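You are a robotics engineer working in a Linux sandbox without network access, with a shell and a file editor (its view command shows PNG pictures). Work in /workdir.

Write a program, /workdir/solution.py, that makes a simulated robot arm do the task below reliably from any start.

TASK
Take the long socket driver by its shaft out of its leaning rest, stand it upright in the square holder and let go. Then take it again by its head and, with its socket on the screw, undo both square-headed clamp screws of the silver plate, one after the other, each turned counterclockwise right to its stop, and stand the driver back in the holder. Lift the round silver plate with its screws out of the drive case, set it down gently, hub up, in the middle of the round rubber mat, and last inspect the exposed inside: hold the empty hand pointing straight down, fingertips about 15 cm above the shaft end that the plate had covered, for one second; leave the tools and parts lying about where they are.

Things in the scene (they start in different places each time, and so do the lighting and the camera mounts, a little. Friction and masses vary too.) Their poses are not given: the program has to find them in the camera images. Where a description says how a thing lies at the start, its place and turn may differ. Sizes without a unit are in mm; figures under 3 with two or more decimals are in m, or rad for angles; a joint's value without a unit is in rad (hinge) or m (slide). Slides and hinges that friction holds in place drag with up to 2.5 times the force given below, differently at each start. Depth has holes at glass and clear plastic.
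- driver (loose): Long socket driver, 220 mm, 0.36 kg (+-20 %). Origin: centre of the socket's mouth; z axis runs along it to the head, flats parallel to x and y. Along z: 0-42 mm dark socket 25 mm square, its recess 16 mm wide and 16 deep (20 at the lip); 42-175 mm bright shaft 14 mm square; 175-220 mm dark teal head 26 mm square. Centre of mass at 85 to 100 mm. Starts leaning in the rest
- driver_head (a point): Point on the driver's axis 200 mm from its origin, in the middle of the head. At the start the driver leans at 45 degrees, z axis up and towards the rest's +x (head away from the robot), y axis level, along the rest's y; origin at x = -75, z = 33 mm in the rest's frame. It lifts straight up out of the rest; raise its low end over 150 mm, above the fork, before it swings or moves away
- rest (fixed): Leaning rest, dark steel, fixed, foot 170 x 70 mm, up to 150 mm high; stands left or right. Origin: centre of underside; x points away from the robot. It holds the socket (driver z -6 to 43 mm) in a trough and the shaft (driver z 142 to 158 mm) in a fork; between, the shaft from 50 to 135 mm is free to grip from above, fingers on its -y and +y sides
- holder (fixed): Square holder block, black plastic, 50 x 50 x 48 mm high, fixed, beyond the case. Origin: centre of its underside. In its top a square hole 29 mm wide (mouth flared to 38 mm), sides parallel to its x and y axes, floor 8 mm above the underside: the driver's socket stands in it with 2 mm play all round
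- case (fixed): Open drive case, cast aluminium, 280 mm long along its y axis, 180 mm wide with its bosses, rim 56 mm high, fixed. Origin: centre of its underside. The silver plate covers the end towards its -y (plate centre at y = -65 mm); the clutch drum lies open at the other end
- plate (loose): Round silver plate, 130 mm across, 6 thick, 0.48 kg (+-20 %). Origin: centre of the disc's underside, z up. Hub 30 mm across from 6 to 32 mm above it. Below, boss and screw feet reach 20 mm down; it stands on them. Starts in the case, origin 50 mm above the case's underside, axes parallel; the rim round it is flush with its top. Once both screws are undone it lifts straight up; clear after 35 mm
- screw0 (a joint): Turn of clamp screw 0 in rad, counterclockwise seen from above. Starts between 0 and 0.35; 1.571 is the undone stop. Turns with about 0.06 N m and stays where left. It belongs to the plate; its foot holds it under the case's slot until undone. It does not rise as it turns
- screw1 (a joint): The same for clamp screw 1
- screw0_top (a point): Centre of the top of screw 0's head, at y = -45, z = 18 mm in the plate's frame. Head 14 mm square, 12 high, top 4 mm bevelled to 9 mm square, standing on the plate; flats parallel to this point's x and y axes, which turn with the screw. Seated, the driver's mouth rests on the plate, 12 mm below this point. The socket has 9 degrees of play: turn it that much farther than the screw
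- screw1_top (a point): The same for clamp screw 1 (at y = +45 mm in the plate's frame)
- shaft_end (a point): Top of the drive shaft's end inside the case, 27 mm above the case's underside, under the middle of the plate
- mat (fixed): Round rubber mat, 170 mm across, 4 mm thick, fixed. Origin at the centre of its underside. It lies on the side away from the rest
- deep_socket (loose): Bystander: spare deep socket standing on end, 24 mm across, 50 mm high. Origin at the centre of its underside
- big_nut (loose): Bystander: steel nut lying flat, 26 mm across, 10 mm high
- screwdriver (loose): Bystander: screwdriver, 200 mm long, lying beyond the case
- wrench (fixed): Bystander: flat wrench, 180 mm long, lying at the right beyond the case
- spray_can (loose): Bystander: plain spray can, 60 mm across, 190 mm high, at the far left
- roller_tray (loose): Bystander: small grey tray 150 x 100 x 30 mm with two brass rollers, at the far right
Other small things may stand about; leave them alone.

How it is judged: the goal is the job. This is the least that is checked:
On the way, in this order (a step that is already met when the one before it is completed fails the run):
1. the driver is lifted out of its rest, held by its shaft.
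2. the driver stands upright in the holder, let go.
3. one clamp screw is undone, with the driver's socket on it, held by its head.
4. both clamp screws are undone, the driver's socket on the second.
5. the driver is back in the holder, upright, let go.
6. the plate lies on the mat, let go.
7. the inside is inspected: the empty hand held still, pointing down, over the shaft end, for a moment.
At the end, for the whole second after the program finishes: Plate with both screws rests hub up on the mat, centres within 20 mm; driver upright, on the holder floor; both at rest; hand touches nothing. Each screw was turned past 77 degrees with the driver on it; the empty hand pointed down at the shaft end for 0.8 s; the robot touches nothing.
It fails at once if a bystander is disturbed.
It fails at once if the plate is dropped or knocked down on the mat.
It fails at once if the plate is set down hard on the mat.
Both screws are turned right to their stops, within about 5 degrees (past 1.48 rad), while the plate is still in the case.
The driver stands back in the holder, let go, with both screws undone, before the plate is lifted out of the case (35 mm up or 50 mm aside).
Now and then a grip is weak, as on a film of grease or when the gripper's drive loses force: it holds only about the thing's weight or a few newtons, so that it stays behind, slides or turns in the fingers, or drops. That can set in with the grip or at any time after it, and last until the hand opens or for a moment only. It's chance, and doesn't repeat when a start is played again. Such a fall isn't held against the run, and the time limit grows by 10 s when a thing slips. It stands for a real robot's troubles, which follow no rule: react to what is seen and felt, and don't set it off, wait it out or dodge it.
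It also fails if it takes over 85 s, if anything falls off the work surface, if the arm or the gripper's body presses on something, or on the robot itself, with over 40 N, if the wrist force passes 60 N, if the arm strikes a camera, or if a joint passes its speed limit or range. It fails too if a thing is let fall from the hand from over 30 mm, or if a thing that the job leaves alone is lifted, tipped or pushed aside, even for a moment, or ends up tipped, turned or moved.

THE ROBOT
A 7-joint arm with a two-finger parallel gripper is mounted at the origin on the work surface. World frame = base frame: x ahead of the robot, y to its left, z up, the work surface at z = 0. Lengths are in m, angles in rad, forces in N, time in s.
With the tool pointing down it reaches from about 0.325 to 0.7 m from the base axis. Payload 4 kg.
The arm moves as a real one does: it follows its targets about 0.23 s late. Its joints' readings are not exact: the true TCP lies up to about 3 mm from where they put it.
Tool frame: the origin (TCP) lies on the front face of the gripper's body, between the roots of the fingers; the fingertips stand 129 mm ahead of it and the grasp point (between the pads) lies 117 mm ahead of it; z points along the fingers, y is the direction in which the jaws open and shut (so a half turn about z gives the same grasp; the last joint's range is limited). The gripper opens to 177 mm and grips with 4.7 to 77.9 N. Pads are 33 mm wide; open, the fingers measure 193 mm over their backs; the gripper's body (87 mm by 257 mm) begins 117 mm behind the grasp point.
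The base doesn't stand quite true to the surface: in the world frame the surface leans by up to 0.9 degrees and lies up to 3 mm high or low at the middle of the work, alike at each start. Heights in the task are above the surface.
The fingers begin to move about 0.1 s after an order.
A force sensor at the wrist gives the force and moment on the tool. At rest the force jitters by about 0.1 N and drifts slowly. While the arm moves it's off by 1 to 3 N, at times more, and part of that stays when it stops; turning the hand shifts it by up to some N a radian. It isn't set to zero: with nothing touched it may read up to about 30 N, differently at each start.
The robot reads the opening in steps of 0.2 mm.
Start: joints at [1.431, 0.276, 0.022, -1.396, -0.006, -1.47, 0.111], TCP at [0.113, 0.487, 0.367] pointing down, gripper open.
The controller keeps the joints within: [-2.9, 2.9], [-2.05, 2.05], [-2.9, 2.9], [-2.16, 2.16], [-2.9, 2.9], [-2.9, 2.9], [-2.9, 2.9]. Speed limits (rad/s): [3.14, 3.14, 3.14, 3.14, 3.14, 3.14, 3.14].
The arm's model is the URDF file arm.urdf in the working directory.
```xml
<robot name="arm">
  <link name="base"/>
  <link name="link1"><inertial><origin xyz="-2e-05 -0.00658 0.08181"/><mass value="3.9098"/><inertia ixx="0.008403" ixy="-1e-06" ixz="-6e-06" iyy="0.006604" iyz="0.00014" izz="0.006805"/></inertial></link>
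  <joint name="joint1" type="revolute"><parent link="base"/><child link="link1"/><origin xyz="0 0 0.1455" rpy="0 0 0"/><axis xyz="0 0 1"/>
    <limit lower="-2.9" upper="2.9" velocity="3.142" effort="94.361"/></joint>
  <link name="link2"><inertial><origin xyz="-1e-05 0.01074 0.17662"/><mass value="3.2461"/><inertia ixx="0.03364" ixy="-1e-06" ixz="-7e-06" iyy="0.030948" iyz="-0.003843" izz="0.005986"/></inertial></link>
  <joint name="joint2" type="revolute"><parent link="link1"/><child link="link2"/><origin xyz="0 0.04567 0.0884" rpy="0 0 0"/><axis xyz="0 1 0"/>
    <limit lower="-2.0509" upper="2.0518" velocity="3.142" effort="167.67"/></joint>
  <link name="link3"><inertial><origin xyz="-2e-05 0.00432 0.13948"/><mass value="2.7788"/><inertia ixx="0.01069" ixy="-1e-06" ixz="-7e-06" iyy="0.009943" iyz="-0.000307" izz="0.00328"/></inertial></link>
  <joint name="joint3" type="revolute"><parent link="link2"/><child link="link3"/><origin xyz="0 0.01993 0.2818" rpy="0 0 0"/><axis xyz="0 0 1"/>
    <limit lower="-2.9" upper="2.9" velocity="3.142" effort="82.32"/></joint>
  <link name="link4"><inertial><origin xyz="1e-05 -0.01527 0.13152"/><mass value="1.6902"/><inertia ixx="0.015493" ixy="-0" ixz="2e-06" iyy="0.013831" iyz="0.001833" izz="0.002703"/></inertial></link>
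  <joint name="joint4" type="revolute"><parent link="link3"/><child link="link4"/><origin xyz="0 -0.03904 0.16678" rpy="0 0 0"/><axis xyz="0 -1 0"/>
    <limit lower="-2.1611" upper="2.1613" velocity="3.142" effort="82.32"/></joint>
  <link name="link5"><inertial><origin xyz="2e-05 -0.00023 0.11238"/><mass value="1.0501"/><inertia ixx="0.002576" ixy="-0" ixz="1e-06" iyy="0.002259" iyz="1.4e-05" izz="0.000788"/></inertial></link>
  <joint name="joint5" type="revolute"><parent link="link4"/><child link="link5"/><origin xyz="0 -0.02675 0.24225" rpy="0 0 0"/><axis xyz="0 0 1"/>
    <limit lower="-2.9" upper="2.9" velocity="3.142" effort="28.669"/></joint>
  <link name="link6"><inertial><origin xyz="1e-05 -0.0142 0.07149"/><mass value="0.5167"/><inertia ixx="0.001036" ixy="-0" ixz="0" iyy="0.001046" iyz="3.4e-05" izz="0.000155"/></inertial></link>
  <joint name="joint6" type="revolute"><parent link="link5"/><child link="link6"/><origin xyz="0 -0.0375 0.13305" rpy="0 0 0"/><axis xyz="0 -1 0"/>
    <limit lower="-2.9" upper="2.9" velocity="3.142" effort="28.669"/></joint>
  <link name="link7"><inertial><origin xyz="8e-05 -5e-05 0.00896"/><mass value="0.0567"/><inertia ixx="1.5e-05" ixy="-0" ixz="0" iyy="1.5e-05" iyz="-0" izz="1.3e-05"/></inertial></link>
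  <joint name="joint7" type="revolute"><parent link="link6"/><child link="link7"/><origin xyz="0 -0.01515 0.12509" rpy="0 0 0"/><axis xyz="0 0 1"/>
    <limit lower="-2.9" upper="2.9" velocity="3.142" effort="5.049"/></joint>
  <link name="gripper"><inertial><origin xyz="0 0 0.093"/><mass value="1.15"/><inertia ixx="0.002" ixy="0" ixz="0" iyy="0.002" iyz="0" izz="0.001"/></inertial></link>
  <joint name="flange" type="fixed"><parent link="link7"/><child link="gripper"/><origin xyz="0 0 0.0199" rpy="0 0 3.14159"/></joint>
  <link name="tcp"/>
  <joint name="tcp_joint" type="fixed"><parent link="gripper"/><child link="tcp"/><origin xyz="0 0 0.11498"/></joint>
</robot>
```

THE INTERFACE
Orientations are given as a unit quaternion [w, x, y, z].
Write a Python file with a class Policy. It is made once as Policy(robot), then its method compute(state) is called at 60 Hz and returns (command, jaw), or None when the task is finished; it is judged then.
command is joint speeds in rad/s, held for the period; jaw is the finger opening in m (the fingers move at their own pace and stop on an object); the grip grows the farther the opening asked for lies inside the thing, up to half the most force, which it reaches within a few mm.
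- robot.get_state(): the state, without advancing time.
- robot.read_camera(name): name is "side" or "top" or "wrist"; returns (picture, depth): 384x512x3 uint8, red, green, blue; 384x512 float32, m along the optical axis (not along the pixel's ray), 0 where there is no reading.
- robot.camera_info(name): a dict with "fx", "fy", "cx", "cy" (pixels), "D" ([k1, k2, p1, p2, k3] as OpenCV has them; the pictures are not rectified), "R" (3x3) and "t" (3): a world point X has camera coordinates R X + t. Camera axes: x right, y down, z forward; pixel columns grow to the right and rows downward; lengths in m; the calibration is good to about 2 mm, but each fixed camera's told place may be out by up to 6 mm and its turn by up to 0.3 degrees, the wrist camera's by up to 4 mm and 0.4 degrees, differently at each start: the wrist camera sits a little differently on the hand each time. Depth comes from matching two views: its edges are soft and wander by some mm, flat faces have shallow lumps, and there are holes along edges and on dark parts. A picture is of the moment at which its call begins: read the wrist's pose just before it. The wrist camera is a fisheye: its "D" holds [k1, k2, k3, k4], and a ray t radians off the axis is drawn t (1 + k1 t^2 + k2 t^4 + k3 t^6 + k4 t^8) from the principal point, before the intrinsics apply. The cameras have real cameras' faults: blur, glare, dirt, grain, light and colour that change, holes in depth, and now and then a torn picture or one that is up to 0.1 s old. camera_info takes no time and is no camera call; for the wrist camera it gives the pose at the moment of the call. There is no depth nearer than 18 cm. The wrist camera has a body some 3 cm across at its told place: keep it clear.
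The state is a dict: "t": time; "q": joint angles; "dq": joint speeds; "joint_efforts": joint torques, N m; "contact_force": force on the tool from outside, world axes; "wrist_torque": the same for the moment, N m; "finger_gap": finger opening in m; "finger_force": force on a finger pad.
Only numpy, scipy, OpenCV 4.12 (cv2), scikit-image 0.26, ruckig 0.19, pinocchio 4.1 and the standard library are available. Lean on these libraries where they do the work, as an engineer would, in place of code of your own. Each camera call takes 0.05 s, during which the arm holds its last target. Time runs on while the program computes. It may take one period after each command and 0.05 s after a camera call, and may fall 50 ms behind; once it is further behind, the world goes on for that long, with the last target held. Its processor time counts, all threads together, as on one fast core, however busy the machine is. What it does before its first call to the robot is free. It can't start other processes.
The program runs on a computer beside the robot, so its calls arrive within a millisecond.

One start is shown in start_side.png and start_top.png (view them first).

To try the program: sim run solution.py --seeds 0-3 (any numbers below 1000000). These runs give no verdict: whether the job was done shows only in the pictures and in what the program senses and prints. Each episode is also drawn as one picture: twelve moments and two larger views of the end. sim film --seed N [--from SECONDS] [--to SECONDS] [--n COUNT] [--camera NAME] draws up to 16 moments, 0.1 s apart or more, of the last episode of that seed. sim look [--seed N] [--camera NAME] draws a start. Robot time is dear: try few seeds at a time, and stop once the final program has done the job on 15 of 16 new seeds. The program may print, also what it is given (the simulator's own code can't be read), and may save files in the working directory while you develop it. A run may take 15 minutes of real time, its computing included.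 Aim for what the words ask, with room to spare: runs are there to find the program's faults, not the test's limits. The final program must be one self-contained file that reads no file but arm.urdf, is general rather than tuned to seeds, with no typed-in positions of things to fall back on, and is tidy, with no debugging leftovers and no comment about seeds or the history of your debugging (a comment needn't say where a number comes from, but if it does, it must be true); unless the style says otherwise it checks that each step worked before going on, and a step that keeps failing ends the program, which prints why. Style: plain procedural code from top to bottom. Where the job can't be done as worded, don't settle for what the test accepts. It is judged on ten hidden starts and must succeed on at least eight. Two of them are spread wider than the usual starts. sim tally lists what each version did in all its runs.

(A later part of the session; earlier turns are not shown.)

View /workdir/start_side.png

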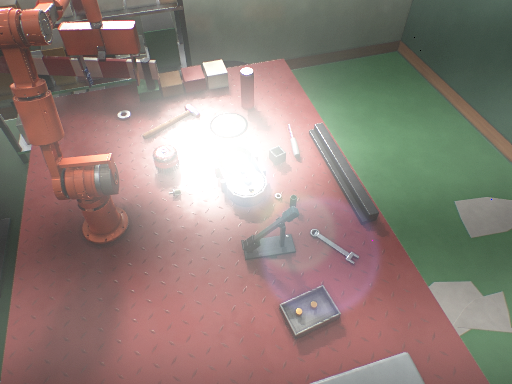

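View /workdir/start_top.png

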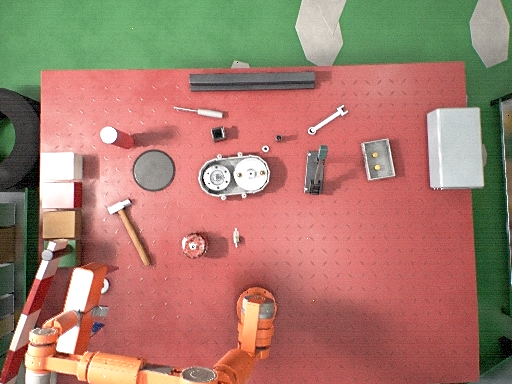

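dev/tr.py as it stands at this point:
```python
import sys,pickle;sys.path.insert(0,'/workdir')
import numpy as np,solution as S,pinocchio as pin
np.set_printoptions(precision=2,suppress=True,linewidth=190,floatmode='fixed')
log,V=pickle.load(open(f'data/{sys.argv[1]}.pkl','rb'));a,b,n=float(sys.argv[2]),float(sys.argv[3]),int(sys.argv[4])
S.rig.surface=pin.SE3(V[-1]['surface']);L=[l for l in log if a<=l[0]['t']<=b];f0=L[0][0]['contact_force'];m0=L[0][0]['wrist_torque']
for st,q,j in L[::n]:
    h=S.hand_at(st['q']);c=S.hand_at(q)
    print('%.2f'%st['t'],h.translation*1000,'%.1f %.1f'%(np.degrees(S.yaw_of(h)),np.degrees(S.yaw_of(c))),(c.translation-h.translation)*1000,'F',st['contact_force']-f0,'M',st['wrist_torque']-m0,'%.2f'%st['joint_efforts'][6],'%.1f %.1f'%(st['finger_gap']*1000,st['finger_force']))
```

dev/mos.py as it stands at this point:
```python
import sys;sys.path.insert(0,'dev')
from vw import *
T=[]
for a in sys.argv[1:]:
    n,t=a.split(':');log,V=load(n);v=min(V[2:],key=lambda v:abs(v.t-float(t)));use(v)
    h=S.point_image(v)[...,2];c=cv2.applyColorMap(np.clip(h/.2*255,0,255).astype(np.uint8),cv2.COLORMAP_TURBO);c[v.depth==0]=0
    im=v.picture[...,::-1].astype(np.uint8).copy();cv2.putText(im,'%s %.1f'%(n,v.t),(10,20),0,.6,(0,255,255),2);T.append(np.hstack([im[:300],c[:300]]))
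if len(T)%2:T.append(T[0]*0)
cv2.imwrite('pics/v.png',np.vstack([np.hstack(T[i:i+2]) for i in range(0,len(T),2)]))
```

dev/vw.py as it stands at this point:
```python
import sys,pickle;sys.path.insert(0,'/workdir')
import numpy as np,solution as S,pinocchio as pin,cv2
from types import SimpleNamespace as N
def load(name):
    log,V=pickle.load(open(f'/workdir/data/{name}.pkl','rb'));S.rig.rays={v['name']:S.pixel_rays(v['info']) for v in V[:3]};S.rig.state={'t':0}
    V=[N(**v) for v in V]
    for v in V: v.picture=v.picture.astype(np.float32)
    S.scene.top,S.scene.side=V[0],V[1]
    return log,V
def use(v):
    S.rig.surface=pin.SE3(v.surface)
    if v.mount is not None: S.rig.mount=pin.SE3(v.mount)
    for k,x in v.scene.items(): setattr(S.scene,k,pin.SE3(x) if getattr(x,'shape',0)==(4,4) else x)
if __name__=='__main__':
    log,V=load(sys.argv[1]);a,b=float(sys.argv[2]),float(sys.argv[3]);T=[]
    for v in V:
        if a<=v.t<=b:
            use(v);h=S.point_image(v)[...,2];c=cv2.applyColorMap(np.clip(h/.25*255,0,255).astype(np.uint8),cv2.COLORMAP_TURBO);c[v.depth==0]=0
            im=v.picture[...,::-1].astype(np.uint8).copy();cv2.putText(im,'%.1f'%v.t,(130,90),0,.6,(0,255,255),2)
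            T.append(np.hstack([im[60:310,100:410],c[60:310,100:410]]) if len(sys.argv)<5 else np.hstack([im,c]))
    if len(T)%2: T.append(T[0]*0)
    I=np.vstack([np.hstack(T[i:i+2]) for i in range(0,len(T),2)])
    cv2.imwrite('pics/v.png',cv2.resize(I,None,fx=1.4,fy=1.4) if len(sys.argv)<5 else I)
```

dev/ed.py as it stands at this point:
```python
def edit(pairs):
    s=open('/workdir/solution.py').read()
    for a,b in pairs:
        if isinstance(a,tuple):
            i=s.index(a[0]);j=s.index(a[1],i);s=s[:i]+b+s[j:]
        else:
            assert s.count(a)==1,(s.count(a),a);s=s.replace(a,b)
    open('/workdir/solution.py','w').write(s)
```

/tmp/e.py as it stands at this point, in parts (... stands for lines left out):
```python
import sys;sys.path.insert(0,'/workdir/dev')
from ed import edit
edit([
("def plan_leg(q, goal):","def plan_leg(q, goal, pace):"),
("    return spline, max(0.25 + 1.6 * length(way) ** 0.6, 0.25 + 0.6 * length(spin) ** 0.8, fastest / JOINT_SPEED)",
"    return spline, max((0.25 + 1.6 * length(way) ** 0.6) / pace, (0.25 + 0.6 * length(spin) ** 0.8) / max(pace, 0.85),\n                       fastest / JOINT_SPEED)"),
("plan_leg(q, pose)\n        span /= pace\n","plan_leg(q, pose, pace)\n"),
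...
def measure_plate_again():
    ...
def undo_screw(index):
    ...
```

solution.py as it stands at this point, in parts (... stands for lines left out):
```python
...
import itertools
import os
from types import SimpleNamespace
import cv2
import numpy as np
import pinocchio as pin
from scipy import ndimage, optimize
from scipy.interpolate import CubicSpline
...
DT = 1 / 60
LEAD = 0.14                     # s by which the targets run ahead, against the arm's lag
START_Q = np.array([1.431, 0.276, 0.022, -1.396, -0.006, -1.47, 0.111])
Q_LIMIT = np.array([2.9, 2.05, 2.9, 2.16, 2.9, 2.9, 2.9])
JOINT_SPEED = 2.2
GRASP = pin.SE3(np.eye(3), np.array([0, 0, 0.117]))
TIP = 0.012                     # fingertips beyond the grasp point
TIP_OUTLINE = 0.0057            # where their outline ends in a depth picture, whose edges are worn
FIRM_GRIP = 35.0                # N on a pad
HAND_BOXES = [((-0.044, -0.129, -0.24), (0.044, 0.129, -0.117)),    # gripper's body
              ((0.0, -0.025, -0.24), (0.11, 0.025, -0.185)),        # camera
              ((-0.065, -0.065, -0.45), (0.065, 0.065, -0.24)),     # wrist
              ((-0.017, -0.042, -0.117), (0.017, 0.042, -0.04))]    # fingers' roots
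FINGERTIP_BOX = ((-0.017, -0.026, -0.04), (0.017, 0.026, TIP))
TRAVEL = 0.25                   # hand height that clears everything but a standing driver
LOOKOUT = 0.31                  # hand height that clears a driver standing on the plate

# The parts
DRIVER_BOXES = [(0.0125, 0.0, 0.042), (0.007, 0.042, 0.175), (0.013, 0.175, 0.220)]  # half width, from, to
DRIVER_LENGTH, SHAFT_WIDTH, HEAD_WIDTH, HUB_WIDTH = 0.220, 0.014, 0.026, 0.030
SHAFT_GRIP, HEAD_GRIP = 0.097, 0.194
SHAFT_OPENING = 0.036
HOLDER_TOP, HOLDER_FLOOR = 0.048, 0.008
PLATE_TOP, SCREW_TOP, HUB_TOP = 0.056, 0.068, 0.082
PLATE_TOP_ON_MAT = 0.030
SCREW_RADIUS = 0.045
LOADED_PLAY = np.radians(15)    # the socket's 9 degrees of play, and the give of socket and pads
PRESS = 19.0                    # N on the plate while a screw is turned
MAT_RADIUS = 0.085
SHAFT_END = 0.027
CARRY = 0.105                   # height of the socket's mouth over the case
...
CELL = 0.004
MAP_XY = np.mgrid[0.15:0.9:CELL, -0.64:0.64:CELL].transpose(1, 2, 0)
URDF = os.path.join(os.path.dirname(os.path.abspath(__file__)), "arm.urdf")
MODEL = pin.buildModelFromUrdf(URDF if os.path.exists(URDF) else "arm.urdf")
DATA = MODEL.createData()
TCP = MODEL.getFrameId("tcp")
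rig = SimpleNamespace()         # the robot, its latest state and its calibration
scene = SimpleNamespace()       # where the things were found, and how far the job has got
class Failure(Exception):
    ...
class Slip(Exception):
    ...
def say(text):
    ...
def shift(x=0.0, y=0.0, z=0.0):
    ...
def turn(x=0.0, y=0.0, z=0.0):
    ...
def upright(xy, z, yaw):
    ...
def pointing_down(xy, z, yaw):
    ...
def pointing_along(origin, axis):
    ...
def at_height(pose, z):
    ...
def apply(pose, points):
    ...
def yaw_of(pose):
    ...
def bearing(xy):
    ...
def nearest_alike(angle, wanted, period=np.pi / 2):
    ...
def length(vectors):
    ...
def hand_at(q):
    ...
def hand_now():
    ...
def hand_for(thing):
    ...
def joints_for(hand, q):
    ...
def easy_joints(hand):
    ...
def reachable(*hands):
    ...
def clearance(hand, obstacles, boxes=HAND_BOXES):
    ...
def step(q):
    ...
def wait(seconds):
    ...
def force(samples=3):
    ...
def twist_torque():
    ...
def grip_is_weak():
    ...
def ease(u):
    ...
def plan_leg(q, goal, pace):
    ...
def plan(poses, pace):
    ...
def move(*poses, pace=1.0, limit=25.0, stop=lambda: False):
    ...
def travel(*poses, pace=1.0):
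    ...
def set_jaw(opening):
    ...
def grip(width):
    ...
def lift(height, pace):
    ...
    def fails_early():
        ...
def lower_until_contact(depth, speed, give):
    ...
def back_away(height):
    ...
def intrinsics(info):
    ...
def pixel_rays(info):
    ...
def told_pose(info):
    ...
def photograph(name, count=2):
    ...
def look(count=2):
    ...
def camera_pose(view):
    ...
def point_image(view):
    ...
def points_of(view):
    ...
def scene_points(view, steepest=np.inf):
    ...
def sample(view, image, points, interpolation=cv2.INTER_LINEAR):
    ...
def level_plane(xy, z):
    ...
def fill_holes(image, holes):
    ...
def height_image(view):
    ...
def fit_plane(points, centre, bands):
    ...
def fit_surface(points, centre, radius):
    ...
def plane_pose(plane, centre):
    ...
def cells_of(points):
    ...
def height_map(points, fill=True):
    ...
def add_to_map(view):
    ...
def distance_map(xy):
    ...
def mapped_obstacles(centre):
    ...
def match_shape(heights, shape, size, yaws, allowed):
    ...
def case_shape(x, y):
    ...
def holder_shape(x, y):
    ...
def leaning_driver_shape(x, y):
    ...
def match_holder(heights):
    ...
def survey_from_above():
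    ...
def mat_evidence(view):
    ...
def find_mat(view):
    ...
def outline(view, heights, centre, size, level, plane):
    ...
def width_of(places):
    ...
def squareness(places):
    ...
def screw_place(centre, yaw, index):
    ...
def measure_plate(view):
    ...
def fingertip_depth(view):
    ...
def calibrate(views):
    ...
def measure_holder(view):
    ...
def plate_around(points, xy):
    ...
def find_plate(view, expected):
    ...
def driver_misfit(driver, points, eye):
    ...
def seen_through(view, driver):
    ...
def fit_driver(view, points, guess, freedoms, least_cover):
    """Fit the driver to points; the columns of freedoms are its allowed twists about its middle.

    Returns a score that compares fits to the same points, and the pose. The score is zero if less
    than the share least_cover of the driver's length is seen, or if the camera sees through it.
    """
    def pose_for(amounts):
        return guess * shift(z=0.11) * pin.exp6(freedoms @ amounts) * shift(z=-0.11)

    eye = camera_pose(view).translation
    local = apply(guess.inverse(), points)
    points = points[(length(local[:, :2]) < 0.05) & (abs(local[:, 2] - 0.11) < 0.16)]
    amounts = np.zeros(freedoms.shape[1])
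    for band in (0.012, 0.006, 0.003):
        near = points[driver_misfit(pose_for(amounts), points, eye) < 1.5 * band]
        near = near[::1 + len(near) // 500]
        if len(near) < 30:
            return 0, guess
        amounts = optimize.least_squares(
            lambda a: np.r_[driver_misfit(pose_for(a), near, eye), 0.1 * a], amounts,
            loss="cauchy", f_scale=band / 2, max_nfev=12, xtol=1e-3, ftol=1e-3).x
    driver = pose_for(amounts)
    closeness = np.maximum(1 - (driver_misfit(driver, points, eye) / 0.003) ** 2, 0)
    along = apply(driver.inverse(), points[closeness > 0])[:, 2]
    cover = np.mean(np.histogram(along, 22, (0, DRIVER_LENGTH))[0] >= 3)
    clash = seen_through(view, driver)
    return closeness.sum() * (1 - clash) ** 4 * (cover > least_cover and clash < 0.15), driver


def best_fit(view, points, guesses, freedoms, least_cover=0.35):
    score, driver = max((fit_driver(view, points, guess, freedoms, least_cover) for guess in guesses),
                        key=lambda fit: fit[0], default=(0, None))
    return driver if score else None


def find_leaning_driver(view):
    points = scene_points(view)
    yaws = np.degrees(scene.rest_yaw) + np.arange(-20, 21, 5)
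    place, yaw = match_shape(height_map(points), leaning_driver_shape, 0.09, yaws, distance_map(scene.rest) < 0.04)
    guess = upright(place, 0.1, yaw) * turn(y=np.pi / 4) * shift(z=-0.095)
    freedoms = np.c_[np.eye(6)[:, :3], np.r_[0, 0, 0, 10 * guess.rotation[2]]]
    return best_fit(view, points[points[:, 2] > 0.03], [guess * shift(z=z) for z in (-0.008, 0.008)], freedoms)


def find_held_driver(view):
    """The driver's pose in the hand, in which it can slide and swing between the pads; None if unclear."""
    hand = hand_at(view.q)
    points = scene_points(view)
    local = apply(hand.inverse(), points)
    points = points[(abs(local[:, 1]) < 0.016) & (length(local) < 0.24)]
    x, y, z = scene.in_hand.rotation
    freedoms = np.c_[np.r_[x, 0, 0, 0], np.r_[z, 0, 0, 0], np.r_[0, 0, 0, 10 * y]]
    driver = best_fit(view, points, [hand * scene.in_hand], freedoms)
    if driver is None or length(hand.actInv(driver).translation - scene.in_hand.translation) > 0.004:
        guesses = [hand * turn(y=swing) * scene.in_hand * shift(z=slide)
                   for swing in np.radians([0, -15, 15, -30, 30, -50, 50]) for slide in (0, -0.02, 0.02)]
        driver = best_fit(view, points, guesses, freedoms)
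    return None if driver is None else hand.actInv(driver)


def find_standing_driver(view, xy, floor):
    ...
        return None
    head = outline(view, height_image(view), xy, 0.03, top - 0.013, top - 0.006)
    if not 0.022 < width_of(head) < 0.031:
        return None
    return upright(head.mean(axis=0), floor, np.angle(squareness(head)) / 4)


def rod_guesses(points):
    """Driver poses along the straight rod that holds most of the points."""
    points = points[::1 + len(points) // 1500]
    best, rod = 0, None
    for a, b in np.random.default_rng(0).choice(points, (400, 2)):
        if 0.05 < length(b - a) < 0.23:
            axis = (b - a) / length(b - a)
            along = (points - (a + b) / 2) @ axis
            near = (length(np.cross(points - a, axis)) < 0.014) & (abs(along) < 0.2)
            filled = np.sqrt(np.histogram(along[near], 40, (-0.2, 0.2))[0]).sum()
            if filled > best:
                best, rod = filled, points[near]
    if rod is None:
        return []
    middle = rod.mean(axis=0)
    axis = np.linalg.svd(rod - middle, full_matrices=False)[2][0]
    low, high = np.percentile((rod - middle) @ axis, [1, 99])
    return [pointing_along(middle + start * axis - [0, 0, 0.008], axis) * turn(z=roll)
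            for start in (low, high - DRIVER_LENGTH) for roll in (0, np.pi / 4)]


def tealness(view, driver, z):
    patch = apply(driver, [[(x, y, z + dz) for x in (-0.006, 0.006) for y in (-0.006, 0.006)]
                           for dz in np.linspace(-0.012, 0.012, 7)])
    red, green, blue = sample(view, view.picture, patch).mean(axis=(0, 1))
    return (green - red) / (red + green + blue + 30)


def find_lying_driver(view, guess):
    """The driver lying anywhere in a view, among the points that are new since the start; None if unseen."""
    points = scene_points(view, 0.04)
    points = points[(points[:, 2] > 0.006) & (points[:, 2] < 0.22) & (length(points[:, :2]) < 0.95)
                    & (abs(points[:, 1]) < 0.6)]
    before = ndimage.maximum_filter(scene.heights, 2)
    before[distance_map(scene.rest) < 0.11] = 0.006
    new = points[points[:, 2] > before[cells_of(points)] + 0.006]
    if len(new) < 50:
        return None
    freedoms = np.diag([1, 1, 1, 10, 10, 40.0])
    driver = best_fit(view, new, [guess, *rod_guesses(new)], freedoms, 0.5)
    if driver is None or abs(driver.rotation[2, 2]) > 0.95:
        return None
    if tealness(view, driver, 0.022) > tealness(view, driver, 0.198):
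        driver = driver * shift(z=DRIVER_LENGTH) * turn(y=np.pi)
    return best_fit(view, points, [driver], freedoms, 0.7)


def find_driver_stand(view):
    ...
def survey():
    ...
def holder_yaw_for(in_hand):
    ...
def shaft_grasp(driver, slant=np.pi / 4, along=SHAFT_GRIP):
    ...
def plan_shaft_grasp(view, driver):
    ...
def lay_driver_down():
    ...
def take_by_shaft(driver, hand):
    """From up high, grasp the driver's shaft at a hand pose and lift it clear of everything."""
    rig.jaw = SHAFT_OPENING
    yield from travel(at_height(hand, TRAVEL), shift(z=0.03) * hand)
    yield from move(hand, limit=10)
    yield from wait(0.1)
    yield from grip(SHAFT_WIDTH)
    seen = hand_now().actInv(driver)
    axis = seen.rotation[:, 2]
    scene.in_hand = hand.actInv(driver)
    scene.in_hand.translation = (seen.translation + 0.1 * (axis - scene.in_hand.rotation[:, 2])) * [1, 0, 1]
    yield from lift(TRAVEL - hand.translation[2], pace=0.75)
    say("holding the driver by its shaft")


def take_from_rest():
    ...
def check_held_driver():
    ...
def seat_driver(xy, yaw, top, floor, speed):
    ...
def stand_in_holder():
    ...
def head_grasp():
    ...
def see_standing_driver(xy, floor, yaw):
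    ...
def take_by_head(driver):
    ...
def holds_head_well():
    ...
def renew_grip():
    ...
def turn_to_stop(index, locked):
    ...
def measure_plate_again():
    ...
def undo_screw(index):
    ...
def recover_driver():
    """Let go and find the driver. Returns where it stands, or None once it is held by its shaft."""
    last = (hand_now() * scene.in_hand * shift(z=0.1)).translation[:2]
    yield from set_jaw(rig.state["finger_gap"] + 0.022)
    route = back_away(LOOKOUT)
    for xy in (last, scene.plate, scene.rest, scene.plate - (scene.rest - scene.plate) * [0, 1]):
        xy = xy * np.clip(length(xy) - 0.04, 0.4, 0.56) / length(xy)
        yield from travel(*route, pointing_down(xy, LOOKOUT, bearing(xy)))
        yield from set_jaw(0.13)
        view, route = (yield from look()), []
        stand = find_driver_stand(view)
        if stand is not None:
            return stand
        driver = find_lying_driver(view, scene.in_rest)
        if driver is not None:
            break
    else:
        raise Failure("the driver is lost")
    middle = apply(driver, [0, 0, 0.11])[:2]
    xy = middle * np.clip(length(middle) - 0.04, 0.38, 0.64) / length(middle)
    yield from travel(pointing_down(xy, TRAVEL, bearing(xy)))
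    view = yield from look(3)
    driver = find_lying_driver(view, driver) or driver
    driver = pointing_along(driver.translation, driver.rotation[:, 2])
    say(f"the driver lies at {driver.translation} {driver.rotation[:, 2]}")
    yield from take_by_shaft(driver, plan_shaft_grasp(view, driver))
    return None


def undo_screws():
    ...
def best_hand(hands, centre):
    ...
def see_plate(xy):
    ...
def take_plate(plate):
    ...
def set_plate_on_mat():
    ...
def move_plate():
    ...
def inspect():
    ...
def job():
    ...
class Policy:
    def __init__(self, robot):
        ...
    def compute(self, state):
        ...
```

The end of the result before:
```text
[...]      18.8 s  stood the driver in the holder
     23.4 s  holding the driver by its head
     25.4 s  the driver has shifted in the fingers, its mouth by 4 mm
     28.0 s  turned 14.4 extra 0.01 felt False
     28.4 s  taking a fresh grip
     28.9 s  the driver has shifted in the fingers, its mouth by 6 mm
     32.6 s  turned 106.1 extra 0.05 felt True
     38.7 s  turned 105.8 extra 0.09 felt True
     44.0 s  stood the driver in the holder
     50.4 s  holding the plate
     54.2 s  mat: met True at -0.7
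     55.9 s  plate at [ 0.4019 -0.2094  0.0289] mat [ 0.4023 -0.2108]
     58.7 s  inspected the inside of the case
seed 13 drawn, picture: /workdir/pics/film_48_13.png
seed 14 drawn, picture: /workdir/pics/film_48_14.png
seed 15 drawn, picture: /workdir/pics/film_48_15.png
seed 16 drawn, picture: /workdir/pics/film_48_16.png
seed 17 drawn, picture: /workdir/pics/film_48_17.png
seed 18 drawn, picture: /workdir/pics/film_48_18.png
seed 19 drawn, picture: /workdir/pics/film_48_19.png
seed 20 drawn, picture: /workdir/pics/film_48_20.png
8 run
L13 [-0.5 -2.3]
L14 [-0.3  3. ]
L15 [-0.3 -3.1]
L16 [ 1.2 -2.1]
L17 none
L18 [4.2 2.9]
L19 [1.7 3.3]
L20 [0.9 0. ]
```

```bash
cd /workdir; cat > dev/ff.py <<'E'
import sys,pickle
for n in sys.argv[1:]:
    log,V=pickle.load(open(f'data/{n}.pkl','rb'));out=[];last=None
    for st,q,j in log:
        k=(round(st['finger_force']/4),round(st['finger_gap']*1000),j==0)
        if j==0 and k!=last and st['finger_force']>0: out.append('%.2f:%.0fN/%.1f'%(st['t'],st['finger_force'],st['finger_gap']*1000))
        last=k
    print(n,*out)
E
python dev/ff.py L15 L20; python dev/tr.py L17 9.9 11.3 4 | cut -c1-140; python dev/tr.py L15 25.4 27.6 8 | cut -c1-140;  python dev/tr.py L20 26 28.2 8 | cut -c1-140; python dev/mos.py L17:9.5 L20:14.2; sim film --seed 17 --from 10 --to 11.3 --n 8 --camera wrist
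```

View /workdir/pics/v.png

```text
L15 11.28:0N/14.3 11.29:39N/13.9 21.88:40N/25.9 29.74:39N/25.9 48.34:39N/29.2
L20 10.56:1N/14.3 10.57:39N/13.9 10.78:37N/13.9 10.89:39N/13.9 22.62:40N/25.9 30.26:1N/26.5 30.27:39N/25.9 49.04:1N/30.2 49.06:39N/29.2
9.90 [ 439.33 -264.96  242.95] -10.7 -10.7 [ -1.83  -0.04 -21.27] F [0.00 0.00 0.00] M [0.00 0.00 0.00] 0.15 36.1 0.0
9.97 [ 441.16 -266.06  231.76] -10.8 -10.7 [ -3.66   1.06 -29.80] F [ 0.88 -1.54 -0.64] M [-0.03 -0.04 -0.00] 0.15 36.1 0.0
10.03 [ 441.08 -265.99  214.27] -10.8 -10.7 [ -3.58   0.99 -33.84] F [-2.31  1.07 -0.64] M [0.01 0.01 0.01] 0.15 35.9 0.0
10.10 [ 440.82 -265.78  193.19] -10.8 -10.7 [ -3.33   0.78 -33.06] F [-1.07  1.98 -4.27] M [-0.01  0.01  0.01] 0.13 35.9 0.0
10.17 [ 440.36 -265.49  171.46] -10.8 -10.7 [ -2.87   0.49 -27.64] F [-0.92  1.42 -3.25] M [0.01 0.01 0.01] 0.12 35.9 0.0
10.23 [ 439.82 -264.84  152.28] -10.7 -10.7 [ -2.32  -0.16 -18.98] F [2.28 3.64 1.74] M [ 1.40 -0.54  0.27] 0.13 36.1 3.1
10.30 [ 437.88 -264.30  138.08] -10.8 -10.7 [-0.38 -0.70 -9.27] F [-0.75  1.26 -4.44] M [ 0.22 -0.02  0.03] 0.13 36.1 0.4
10.37 [ 437.90 -264.26  130.14] -10.7 -10.7 [-0.40 -0.74 -1.93] F [-0.11 -1.34 -2.87] M [0.01 0.02 0.02] 0.15 36.1 0.0
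10.43 [ 438.27 -264.43  127.50] -10.7 -10.7 [-0.77 -0.57 -0.08] F [ 0.13  0.73 -2.65] M [ 0.19 -0.06  0.03] 0.16 35.9 0.5
10.50 [ 438.35 -264.47  127.23] -10.7 -10.7 [-0.86 -0.53 -3.89] F [-0.33  1.51 -1.27] M [0.38 0.06 0.06] 0.16 36.1 0.7
10.57 [ 438.79 -264.56  125.57] -10.7 -10.7 [-1.29 -0.44 -9.53] F [0.44 1.39 0.36] M [0.44 0.01 0.05] 0.18 36.1 0.8
10.63 [ 439.02 -264.75  120.29] -10.7 -10.7 [ -1.53  -0.25 -12.50] F [ 0.31  1.56 -1.30] M [ 0.25 -0.06  0.01] 0.17 36.1 0.4
10.70 [ 438.43 -265.03  112.23] -10.7 -10.7 [ -0.93   0.03 -10.87] F [ 0.28 -0.73 -3.05] M [ 0.02 -0.00  0.01] 0.17 36.1 0.0
10.77 [ 437.68 -264.91  104.20] -10.7 -10.7 [-0.18 -0.09 -5.72] F [ 0.12  0.84 -3.07] M [-0.02  0.01  0.00] 0.16 35.9 0.0
10.83 [ 437.27 -264.68   99.00] -10.7 -10.7 [ 0.22 -0.32 -0.79] F [-0.28  0.57 -3.59] M [0.02 0.02 0.01] 0.15 35.9 0.0
10.90 [ 437.34 -264.74   97.38] -10.7 -10.7 [ 0.15 -0.26  0.84] F [-0.16 -0.00 -3.09] M [0.02 0.03 0.01] 0.16 35.9 0.0
10.97 [ 437.67 -264.91   97.40] -10.7 -10.7 [-0.17 -0.09  0.81] F [ 0.16  0.18 -2.44] M [ 0.00 -0.02  0.01] 0.16 35.9 0.0
11.03 [ 437.72 -264.94   97.37] -10.7 -10.7 [-0.22 -0.06  0.84] F [ 0.16  0.13 -2.64] M [0.02 0.02 0.01] 0.16 35.9 0.0
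11.10 [ 438.30 -261.93   97.22] -10.7 -10.7 [-0.80 -3.07  0.99] F [ 1.31 16.86  3.31] M [ 3.50 -0.20  0.36] 0.15 29.4 8.2
11.17 [ 438.63 -260.03   97.14] -10.6 -10.7 [-1.14 -4.97  1.07] F [-0.50 15.66  7.59] M [ 3.48 -0.07  0.26] 0.16 25.1 39.1
11.23 [ 438.65 -260.02   97.16] -10.6 -10.7 [-1.15 -4.98  1.05] F [-1.81 11.41  5.59] M [2.57 0.24 0.24] 0.16 25.1 39.0
25.41 [419.89 -80.92 273.23] -86.6 -86.6 [-0.19 -0.29  0.40] F [0.00 0.00 0.00] M [0.00 0.00 0.00] 0.15 25.9 38.9
25.64 [419.87 -80.97 273.07] -86.6 -86.6 [-0.17 -0.21  0.54] F [ 0.08 -0.16 -0.22] M [-0.02 -0.00  0.00] 0.15 25.9 38.9
25.77 [419.92 -80.97 272.76] -86.6 -86.6 [-0.22 -0.21 -1.60] F [ 0.32 -0.25  0.10] M [-0.02 -0.03 -0.01] 0.15 25.9 39.0
25.91 [419.83 -80.98 269.98] -86.6 -86.6 [-0.14 -0.20 -2.81] F [-0.12 -0.00 -0.29] M [-0.01  0.00 -0.01] 0.15 25.9 38.9
26.04 [419.74 -80.99 266.28] -86.6 -86.6 [-0.04 -0.19 -3.12] F [ 0.29 -0.29  0.47] M [-0.01 -0.02  0.01] 0.15 25.9 39.0
26.18 [419.71 -80.98 262.69] -86.6 -86.6 [-0.01 -0.20 -3.52] F [ 0.37 -0.18  0.35] M [ 0.00 -0.01 -0.01] 0.15 25.9 38.9
26.31 [419.71 -81.10 259.17] -86.6 -86.6 [-0.01 -0.08 -3.61] F [ 0.32 -0.71  0.56] M [-0.02  0.00 -0.01] 0.15 25.9 38.9
26.44 [419.65 -81.10 255.57] -86.6 -86.6 [ 0.05 -0.08 -2.41] F [ 0.21 -0.17  0.24] M [ 0.00 -0.00 -0.01] 0.15 25.9 38.9
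26.57 [419.78 -80.94 252.82] -86.6 -86.6 [-0.09 -0.24 -2.06] F [-0.23 -0.22  0.20] M [ 0.01 -0.02  0.00] 0.15 25.9 38.9
26.71 [419.80 -80.96 250.23] -86.6 -86.6 [-0.10 -0.22 -1.87] F [ 0.16 -0.25 -0.03] M [-0.01 -0.00 -0.01] 0.15 25.9 39.0
26.84 [419.97 -81.56 249.39] -86.6 -86.6 [-0.27  0.38  0.44] F [ 0.12 -0.31  9.74] M [-0.07  0.15 -0.01] 0.17 25.9 39.0
26.98 [419.87 -81.58 249.17] -86.6 -85.0 [-0.10  0.40 -1.25] F [-0.05  0.12  8.03] M [-0.02  0.08 -0.02] -0.18 25.9 39.0
27.11 [420.13 -81.64 248.62] -83.7 -78.3 [-0.08  0.51 -2.18] F [-1.03 -0.15 10.90] M [-0.00  0.13 -0.09] -0.25 25.9 38.9
27.24 [420.33 -81.68 247.38] -75.7 -67.8 [ 0.14  0.67 -2.19] F [-0.46  0.49 10.75] M [ 0.01  0.19 -0.08] -0.25 25.9 38.9
27.38 [420.98 -82.02 246.07] -65.1 -57.1 [-0.12  1.22 -2.18] F [-0.33 -0.11 10.49] M [ 0.10 -0.03 -0.16] -0.33 25.9 38.9
27.51 [421.92 -81.98 244.72] -54.2 -57.2 [-1.07  1.18  0.37] F [1.63 0.28 8.32] M [ 0.17 -0.13 -0.15] -0.34 25.9 38.9
26.01 [456.95  13.73 273.02] -86.7 -86.9 [ 0.53 -1.92 -0.92] F [0.00 0.00 0.00] M [0.00 0.00 0.00] -0.15 25.9 38.9
26.14 [457.79  12.89 272.41] -86.8 -86.9 [-0.32 -1.08 -0.34] F [-0.19 -0.15 -0.65] M [ 0.01 -0.05 -0.01] -0.15 25.9 38.9
26.38 [457.80  12.07 272.37] -86.9 -86.9 [-0.32 -0.29 -0.08] F [-0.40 -0.11 -0.20] M [-0.02 -0.04 -0.02] -0.11 25.9 38.9
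26.51 [457.65  11.21 272.44] -87.0 -86.9 [-0.17  0.55 -0.31] F [-0.08 -1.14 -0.30] M [-0.16 -0.04 -0.01] 0.15 25.9 39.0
26.64 [457.65  13.51 271.33] -86.8 -86.9 [-0.17 -1.76 -2.74] F [-0.32 -0.03 -0.29] M [ 0.03 -0.04 -0.02] 0.16 25.9 39.0
26.77 [457.71  12.89 267.82] -86.8 -86.9 [-0.23 -1.14 -3.23] F [ 0.34 -0.54  0.29] M [-0.03 -0.03 -0.01] 0.14 25.9 39.0
26.91 [457.60  12.84 263.63] -86.8 -86.9 [-0.12 -1.09 -3.04] F [-0.46 -0.11  0.40] M [-0.01 -0.03 -0.01] 0.15 25.9 38.9
27.04 [457.57  12.82 259.50] -86.8 -86.9 [-0.09 -1.07 -2.91] F [-0.09  0.37 -0.28] M [ 0.00 -0.04 -0.01] 0.14 25.9 39.0
27.18 [457.53  12.81 255.48] -86.8 -86.9 [-0.05 -1.06 -1.89] F [-0.51 -0.40  0.02] M [-0.02 -0.04 -0.02] 0.15 25.9 38.9
27.31 [457.55  12.67 252.80] -86.8 -86.9 [-0.07 -0.92 -1.61] F [-0.30 -1.02 -0.32] M [-0.01 -0.03 -0.02] 0.16 25.9 38.9
27.44 [457.57  12.46 250.47] -86.8 -86.9 [-0.09 -0.71 -1.67] F [-0.27  0.17  0.15] M [ 0.00 -0.04 -0.02] 0.15 25.9 39.0
27.57 [457.74  11.65 249.13] -86.9 -86.9 [-0.26  0.10  0.29] F [-1.44  0.22  6.32] M [-0.07  0.20 -0.01] 0.16 25.9 39.0
27.71 [457.69  11.06 248.22] -86.8 -86.1 [-0.21  0.69 -1.04] F [-0.90  0.22  5.64] M [ 0.03  0.15 -0.01] 0.12 25.9 39.0
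27.84 [457.74  11.01 246.61] -85.2 -80.7 [-0.27  0.74 -1.40] F [-0.79  0.44  6.03] M [-0.02  0.15 -0.06] -0.22 25.9 38.9
27.98 [457.55  10.86 244.91] -78.5 -70.7 [-0.09  0.88 -1.72] F [-0.51  0.18  5.75] M [-0.07  0.24 -0.01] -0.23 25.9 38.9
28.11 [457.60  10.26 243.25] -68.9 -77.0 [-0.13  1.48  1.02] F [ 1.16 -0.85  6.05] M [-0.09  0.08 -0.00] -0.29 25.9 38.9
picture: /workdir/pics/part_2_17.png
```

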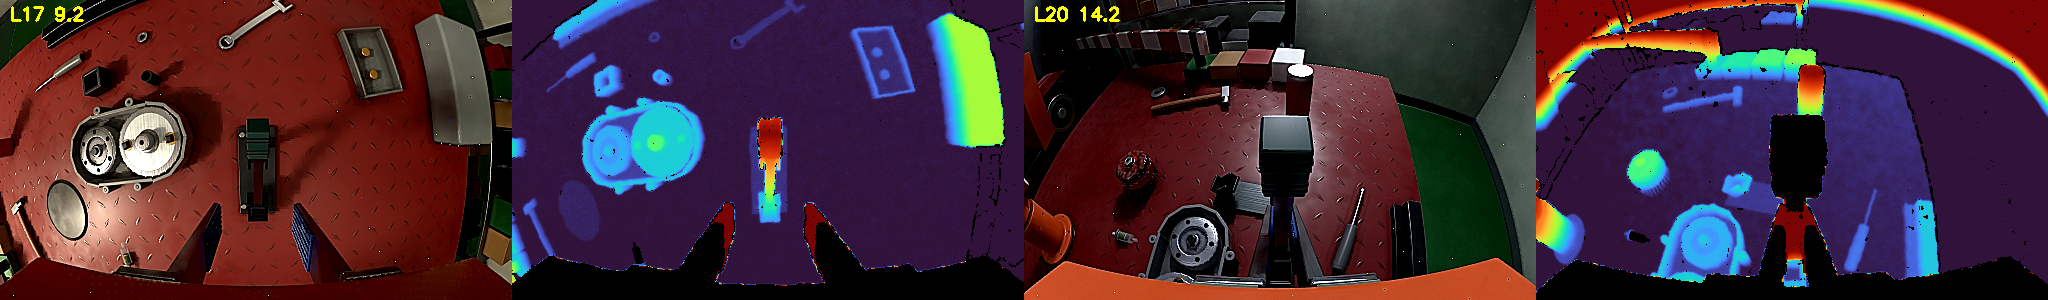

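```bash
cd /workdir; cat > dev/t10.py <<'E'
import sys,time;sys.path.insert(0,'dev')
from vw import *
from solution import *
np.set_printoptions(precision=4,suppress=True)
for n in range(1,21):
    log,V=load(f'L{n}');v=[v for v in V if 8.5<v.t<10.5][0];use(v)
    points = scene_points(v)
    yaws = np.degrees(scene.rest_yaw) + np.arange(-20, 21, 5)
    place, yaw = match_shape(height_map(points), leaning_driver_shape, 0.09, yaws, distance_map(scene.rest) < 0.04)
    d=find_leaning_driver(v);g=apply(d,[0,0,.095])
    print(n,scene.rest,np.degrees(scene.rest_yaw).round(),place,np.degrees(yaw).round(),'|',g,d.translation[2].round(4),np.degrees(yaw_of(d)).round(1),round(seen_through(v,d),3))
    if n==17:
        P=apply(d.inverse(),points);P=P[(abs(P[:,1])<.04)&(points[:,2]>.01)&(abs(P[:,0])<.1)&(abs(P[:,2]-.1)<.16)];im=np.zeros((600,1300,3),np.uint8)
        for p in P: cv2.circle(im,(int(200+p[2]*4000),int(120+p[0]*4000)),1,(0,255,0),-1);cv2.circle(im,(int(200+p[2]*4000),int(480+p[1]*4000)),1,(0,255,255),-1)
        for h,a,b in DRIVER_BOXES:
            for c in (120,480): cv2.rectangle(im,(int(200+a*4000),int(c-h*4000)),(int(200+b*4000),int(c+h*4000)),(0,0,255))
        cv2.imwrite('pics/v.png',im)
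E
python dev/t10.py
```

View /workdir/pics/v.png

```text
1 [0.45  0.192] 8.0 [0.482 0.172] 3.0 | [0.4531 0.1833 0.099 ] 0.0319 2.3 0.0
2 [0.478 0.376] 8.0 [0.502 0.36 ] 8.0 | [0.4743 0.3686 0.099 ] 0.0319 3.9 0.0
3 [ 0.526 -0.372] 8.0 [ 0.534 -0.34 ] 13.0 | [ 0.5228 -0.352   0.1017] 0.0345 10.8 0.0
4 [0.47 0.24] 16.0 [0.482 0.22 ] 21.0 | [0.4507 0.2253 0.0988] 0.0316 11.7 0.0
5 [0.438 0.36 ] 0.0 [0.47  0.336] 0.0 | [0.4387 0.3495 0.0984] 0.0312 -2.1 0.0
6 [ 0.566 -0.208] -24.0 [ 0.586 -0.188] -29.0 | [ 0.5569 -0.1945  0.1009] 0.0338 -19.5 0.0
7 [ 0.394 -0.36 ] 0.0 [ 0.378 -0.336] 0.0 | [ 0.3788 -0.3432  0.1014] 0.0342 4.0 0.0
8 [ 0.474 -0.244] -16.0 [ 0.47 -0.22] -6.0 | [ 0.4627 -0.2258  0.1008] 0.0337 -8.4 0.0
9 [ 0.366 -0.36 ] -24.0 [ 0.398 -0.352] -24.0 | [ 0.3679 -0.3551  0.1014] 0.0343 -17.2 0.0
10 [ 0.506 -0.2  ] 24.0 [ 0.518 -0.18 ] 14.0 | [ 0.4987 -0.2024  0.1005] 0.0333 30.1 0.0
11 [0.374 0.404] 0.0 [0.39  0.388] 0.0 | [0.3821 0.3921 0.0983] 0.0311 -3.9 0.0
12 [ 0.446 -0.376] -8.0 [ 0.446 -0.364] -18.0 | [ 0.4274 -0.3676  0.1014] 0.0342 -8.0 0.0
13 [0.53 0.3 ] 8.0 [0.498 0.28 ] -2.0 | [0.4889 0.2853 0.0986] 0.0315 2.1 0.0
14 [ 0.394 -0.368] -24.0 [ 0.382 -0.344] -19.0 | [ 0.382  -0.3519  0.1014] 0.0343 -20.8 0.0
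15 [ 0.45  -0.292] -8.0 [ 0.47  -0.276] -3.0 | [ 0.4411 -0.2885  0.101 ] 0.0338 0.8 0.0
16 [ 0.586 -0.192] 8.0 [ 0.574 -0.172] 8.0 | [ 0.5711 -0.1771  0.1004] 0.0333 13.0 0.0
17 [ 0.414 -0.256] -8.0 [ 0.45  -0.272] 2.0 | [ 0.4361 -0.2647  0.0998] 0.0326 -10.7 0.083
18 [0.386 0.36 ] -8.0 [0.398 0.332] -13.0 | [0.3887 0.3427 0.0984] 0.0312 -11.9 0.0
19 [ 0.574 -0.308] -8.0 [ 0.538 -0.292] 2.0 | [ 0.5503 -0.2991  0.0999] 0.0327 -2.4 0.0
20 [0.546 0.228] 0.0 [0.566 0.216] 0.0 | [0.5388 0.2299 0.1017] 0.0345 -3.8 0.0
```

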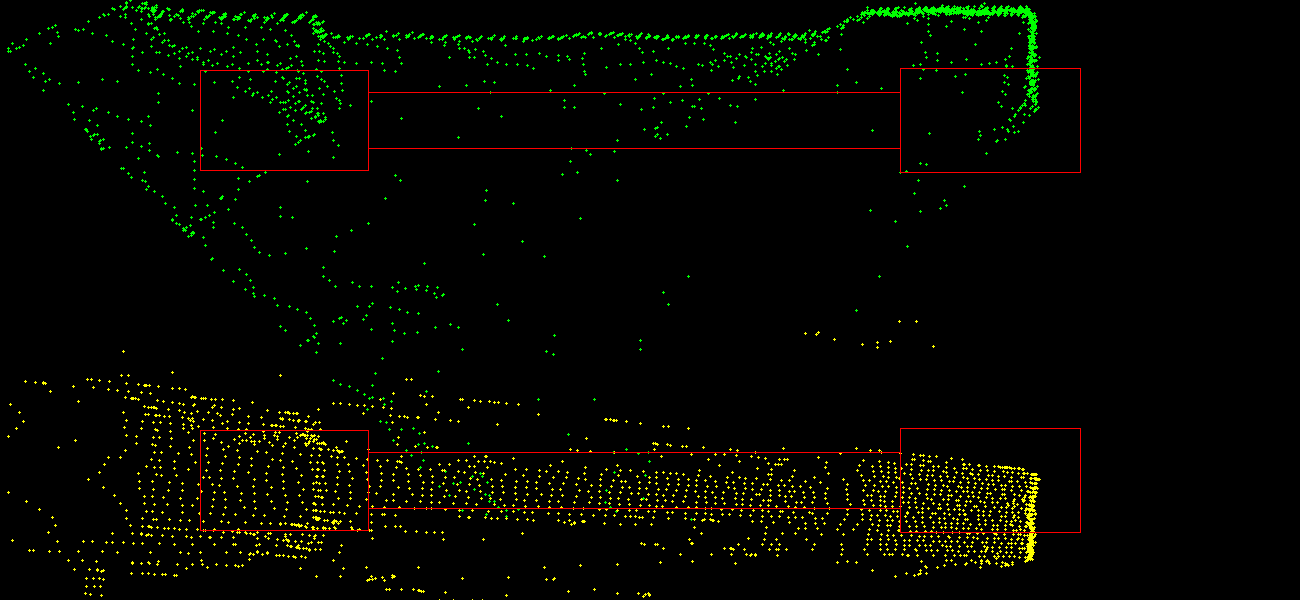

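```bash
cd /workdir; cat > /tmp/e.py <<'E'
import sys;sys.path.insert(0,'/workdir/dev')
from ed import edit
edit([
(("def find_leaning_driver","def find_held_driver"),'''def find_rod(points):
    """Middle, direction and points of the straight rod that holds most of the points; None if none."""
    points = points[::1 + len(points) // 1500]
    if len(points) < 50:
        return None
    best, rod = 0, None
    for a, b in np.random.default_rng(0).choice(points, (400, 2)):
        if 0.05 < length(b - a) < 0.23:
            axis = (b - a) / length(b - a)
            along = (points - (a + b) / 2) @ axis
            near = (length(np.cross(points - a, axis)) < 0.014) & (abs(along) < 0.2)
            filled = np.sqrt(np.histogram(along[near], 40, (-0.2, 0.2))[0]).sum()
            if filled > best:
                best, rod = filled, points[near]
    if rod is None:
        return None
    middle = rod.mean(axis=0)
    axis = np.linalg.svd(rod - middle, full_matrices=False)[2][0]
    return middle, axis * np.copysign(1, axis[2]), rod


def find_leaning_driver(view):
    points = scene_points(view, 0.03)
    x, y, z = apply(upright(scene.rest, 0, scene.rest_yaw).inverse(), points).T
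    rod = find_rod(points[(abs(x) < 0.14) & (abs(y) < 0.06) & (z > 0.06) & (abs(z - x - 0.11) < 0.07)])
    if rod is None:
        return None
    guess = shift(*rod[0]) * turn(z=bearing(rod[1])) * turn(y=np.pi / 4) * shift(x=0.009)
    guess = guess * shift(z=(REST_HEIGHT - guess.translation[2]) * np.sqrt(2))
    freedoms = np.c_[np.eye(6)[:, :3], np.r_[0, 0, 0, 10 * guess.rotation[2]]]
    return best_fit(view, points[points[:, 2] > 0.03], [guess], freedoms, 0.7)


'''),
(("def rod_guesses","def tealness"),''),
("""    if len(new) < 50:
        return None
""","""    guesses = [guess]
    rod = find_rod(new)
    if rod is not None:
        middle, axis, on_rod = rod
        low, high = np.percentile((on_rod - middle) @ axis, [1, 99])
        guesses += [pointing_along(middle + start * axis - [0, 0, 0.008], axis) * turn(z=roll)
                    for start in (low, high - DRIVER_LENGTH) for roll in (0, np.pi / 4)]
"""),
("[guess, *rod_guesses(new)]","guesses"),
("HOLDER_TOP, HOLDER_FLOOR = 0.048, 0.008\n","REST_HEIGHT = 0.033             # of the socket's mouth in the rest\nHOLDER_TOP, HOLDER_FLOOR = 0.048, 0.008\n"),
("    closeness = np.maximum(1 - (driver_misfit(driver, points, eye) / 0.003) ** 2, 0)\n","    misfit = driver_misfit(driver, points, eye)\n    closeness = np.maximum(1 - (misfit / 0.003) ** 2, 0)\n    explained = np.sum(misfit < 0.003) / max(np.sum(misfit < 0.015), 1)\n"),
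("    return closeness.sum() * (1 - clash) ** 4 * (cover > least_cover and clash < 0.15), driver","    rig.dbg=(cover,clash,explained)\n    return closeness.sum() * (1 - clash) ** 4 * (cover > least_cover and clash < 0.15), driver"),
("    last = (hand_now() * scene.in_hand * shift(z=0.1)).translation[:2]\n","    last = hand_now().translation[:2]\n"),
("""    yield from move(hand, limit=10)
    yield from wait(0.1)
    yield from grip(SHAFT_WIDTH)""","""    if not (yield from move(hand, limit=10)) and length(hand_now().translation - hand.translation) > 0.005:
        raise Slip("the fingers met something beside the shaft")
    yield from wait(0.1)
    yield from grip(SHAFT_WIDTH)"""),
("""    rig.jaw = SHAFT_OPENING
    yield from travel(at_height(hand, TRAVEL), shift(z=0.03) * hand)""","""    rig.jaw = SHAFT_OPENING
    yield from travel(at_height(hand, TRAVEL), shift(z=0.04) * hand)"""),
])
E
python /tmp/e.py; cat > dev/t10.py <<'E'
import sys,time;sys.path.insert(0,'dev')
from vw import *
from solution import *
np.set_printoptions(precision=4,suppress=True)
for n in range(1,21):
    log,V=load(f'L{n}');v=[v for v in V if 8.5<v.t<10.5][0];use(v)
    d=find_leaning_driver(v);g=apply(d,[0,0,.095])
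    print(n,g,d.translation[2].round(4),np.degrees(yaw_of(d)).round(1),np.round(rig.dbg,2),end=' | ')
    for v in V[7:]:
        use(v)
        if v.gap<.027:
            t0=scene.in_hand;r=find_held_driver(v);print('%d:%.1f,%.2f/%.2f/%.2f'%(v.gap*1000,length(r.translation-t0.translation)*1000,*rig.dbg) if r else None,end=' ')
        elif v.gap>.125 and v.t<55 and n in(5,7,9,10,11,12):
            r=find_lying_driver(v,scene.in_rest);print('ly:%.2f/%.2f/%.2f'%rig.dbg if r else None,end=' ')
    print()
E
python dev/t10.py
```

```text
1 [0.453  0.1833 0.099 ] 0.0319 2.5 [1.   0.   0.91] | 13:0.8,0.68/0.00/0.97 13:0.7,0.68/0.00/0.95 25:1.4,1.00/0.00/0.93 25:1.5,1.00/0.00/0.95 25:0.1,0.95/0.00/0.94 25:0.4,1.00/0.00/0.93 25:0.1,0.95/0.00/0.94 
2 [0.4742 0.3699 0.099 ] 0.0318 5.5 [1.   0.   0.88] | 13:0.4,0.68/0.00/0.98 13:0.1,0.68/0.00/0.95 25:2.3,1.00/0.00/0.92 25:2.3,1.00/0.00/0.93 25:0.0,0.95/0.00/0.92 25:0.4,1.00/0.00/0.92 25:0.2,1.00/0.00/0.93 
3 [ 0.5227 -0.3516  0.1017] 0.0345 10.9 [1.  0.  0.9] | 13:0.2,0.68/0.00/0.97 13:0.3,0.68/0.00/0.95 25:2.5,1.00/0.00/0.93 25:2.4,1.00/0.00/0.92 25:0.1,1.00/0.00/0.94 25:0.2,1.00/0.00/0.93 25:0.2,1.00/0.00/0.94 
4 [0.4506 0.2252 0.0988] 0.0317 11.4 [1.   0.   0.92] | 13:0.4,0.73/0.00/0.95 13:0.2,0.73/0.00/0.93 25:1.9,1.00/0.00/0.93 25:1.9,1.00/0.00/0.93 25:0.1,1.00/0.00/0.93 25:0.1,1.00/0.00/0.92 25:0.2,1.00/0.00/0.93 
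5 [0.4388 0.3507 0.0984] 0.0312 -2.6 [1.  0.  0.9] | ly:1.00/0.00/0.92 ly:1.00/0.00/0.89 
6 [ 0.5569 -0.194   0.1009] 0.0338 -17.6 [1.  0.  0.9] | 13:0.9,0.64/0.00/0.96 13:0.2,0.64/0.00/0.97 25:2.0,1.00/0.00/0.92 25:2.0,1.00/0.00/0.93 25:0.1,1.00/0.00/0.93 25:0.3,0.95/0.00/0.92 25:0.4,1.00/0.00/0.92 
7 [ 0.3788 -0.3428  0.1015] 0.0343 4.4 [1.  0.  0.9] | 13:1.0,0.68/0.00/0.96 13:0.3,0.68/0.00/0.94 None ly:1.00/0.00/0.79 ly:1.00/0.00/0.84 13:2.4,0.82/0.00/0.94 13:0.3,0.82/0.00/0.92 25:2.9,1.00/0.00/0.93 25:2.9,1.00/0.00/0.93 25:0.1,1.00/0.00/0.94 25:0.1,1.00/0.00/0.93 25:0.1,1.00/0.00/0.94 25:0.2,1.00/0.00/0.94 25:0.1,1.00/0.00/0.93 
8 [ 0.4627 -0.2264  0.101 ] 0.0338 -8.3 [1.  0.  0.9] | 13:0.9,0.68/0.00/0.95 13:0.0,0.68/0.00/0.98 25:2.5,1.00/0.00/0.94 25:2.3,1.00/0.00/0.92 25:0.0,1.00/0.00/0.93 25:0.1,1.00/0.00/0.92 25:0.5,1.00/0.00/0.93 
9 [ 0.368  -0.3548  0.1014] 0.0343 -16.7 [1.   0.   0.87] | ly:1.00/0.00/0.89 ly:1.00/0.00/0.88 13:0.3,0.82/0.00/0.95 13:0.1,0.86/0.00/0.95 25:0.5,1.00/0.00/0.94 25:0.4,1.00/0.00/0.92 25:0.0,0.95/0.00/0.93 25:0.2,0.95/0.00/0.92 25:0.1,0.95/0.00/0.92 
10 [ 0.4989 -0.2029  0.1005] 0.0333 30.1 [1.   0.   0.87] | 13:1.3,0.68/0.00/0.96 13:0.5,0.68/0.00/0.95 25:2.3,1.00/0.00/0.93 25:2.5,1.00/0.00/0.93 25:6.7,0.14/0.82/0.84 ly:1.00/0.00/0.78 ly:1.00/0.00/0.84 13:2.8,0.77/0.00/0.96 13:0.1,0.77/0.00/0.94 25:2.7,1.00/0.00/0.92 25:2.9,0.95/0.00/0.91 25:0.3,1.00/0.00/0.93 
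11 [0.3822 0.3923 0.0984] 0.0312 -3.9 [1.  0.  0.9] | 13:0.3,0.68/0.00/0.95 13:0.1,0.68/0.00/0.96 25:2.3,1.00/0.00/0.93 25:2.7,1.00/0.00/0.93 ly:0.77/0.00/0.62 ly:1.00/0.00/0.67 
12 [ 0.4275 -0.3667  0.1015] 0.0343 -7.7 [1.   0.   0.87] | 13:0.9,0.64/0.00/0.95 13:0.1,0.64/0.00/0.95 ly:1.00/0.00/0.83 ly:1.00/0.00/0.87 ly:1.00/0.00/0.85 ly:1.00/0.00/0.87 ly:1.00/0.00/0.90 ly:1.00/0.00/0.90 13:2.4,0.86/0.00/0.91 13:0.0,0.86/0.00/0.92 25:1.8,0.95/0.00/0.93 25:1.5,1.00/0.00/0.92 25:0.4,0.95/0.00/0.92 25:0.2,1.00/0.00/0.92 
13 [0.4889 0.2849 0.0986] 0.0314 2.2 [1.   0.   0.93] | 13:0.1,0.68/0.00/0.96 13:0.2,0.68/0.00/0.95 25:2.3,1.00/0.00/0.93 25:1.0,1.00/0.00/0.92 25:0.3,1.00/0.00/0.92 
14 [ 0.3819 -0.352   0.1015] 0.0343 -18.5 [1.   0.   0.89] | 13:0.9,0.68/0.00/0.97 13:0.1,0.68/0.00/0.96 25:1.8,1.00/0.00/0.93 25:0.7,0.95/0.00/0.92 25:0.2,1.00/0.00/0.94 
15 [ 0.4407 -0.2886  0.1004] 0.0332 -0.1 [1.  0.  0.9] | 13:0.8,0.68/0.00/0.96 13:0.4,0.64/0.00/0.95 25:5.3,0.14/0.85/0.92 25:0.0,1.00/0.00/0.93 25:5.8,0.18/0.85/0.92 25:0.5,1.00/0.00/0.94 25:0.4,1.00/0.00/0.94 
16 [ 0.5712 -0.1776  0.1005] 0.0333 13.4 [1.   0.   0.89] | 13:1.3,0.64/0.00/0.97 13:0.2,0.64/0.00/0.97 25:2.5,1.00/0.00/0.93 25:0.3,1.00/0.00/0.93 25:0.1,1.00/0.00/0.93 
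17 [ 0.4189 -0.2571  0.1012] 0.034 -6.5 [1.   0.   0.84] | 
18 [0.3888 0.3433 0.0984] 0.0312 -11.9 [1.   0.   0.91] | 13:0.2,0.64/0.00/0.97 13:0.1,0.64/0.00/0.96 25:1.6,1.00/0.00/0.93 25:0.6,0.95/0.00/0.93 25:0.2,0.95/0.00/0.93 
19 [ 0.5509 -0.2986  0.1006] 0.0334 -4.4 [1.   0.   0.87] | 13:0.7,0.68/0.00/0.97 13:0.2,0.68/0.00/0.96 26:1.8,1.00/0.00/0.93 25:1.4,1.00/0.00/0.92 25:0.2,1.00/0.00/0.92 
20 [0.5388 0.2298 0.1017] 0.0345 -4.0 [1.   0.   0.87] | 13:5.7,0.18/0.54/0.22 13:0.4,0.68/0.00/0.96 13:0.2,0.68/0.00/0.93 25:4.1,0.14/0.85/0.91 25:2.9,0.95/0.00/0.93 25:6.2,0.18/0.84/0.92 25:0.2,1.00/0.00/0.92 25:0.1,1.00/0.00/0.92
```

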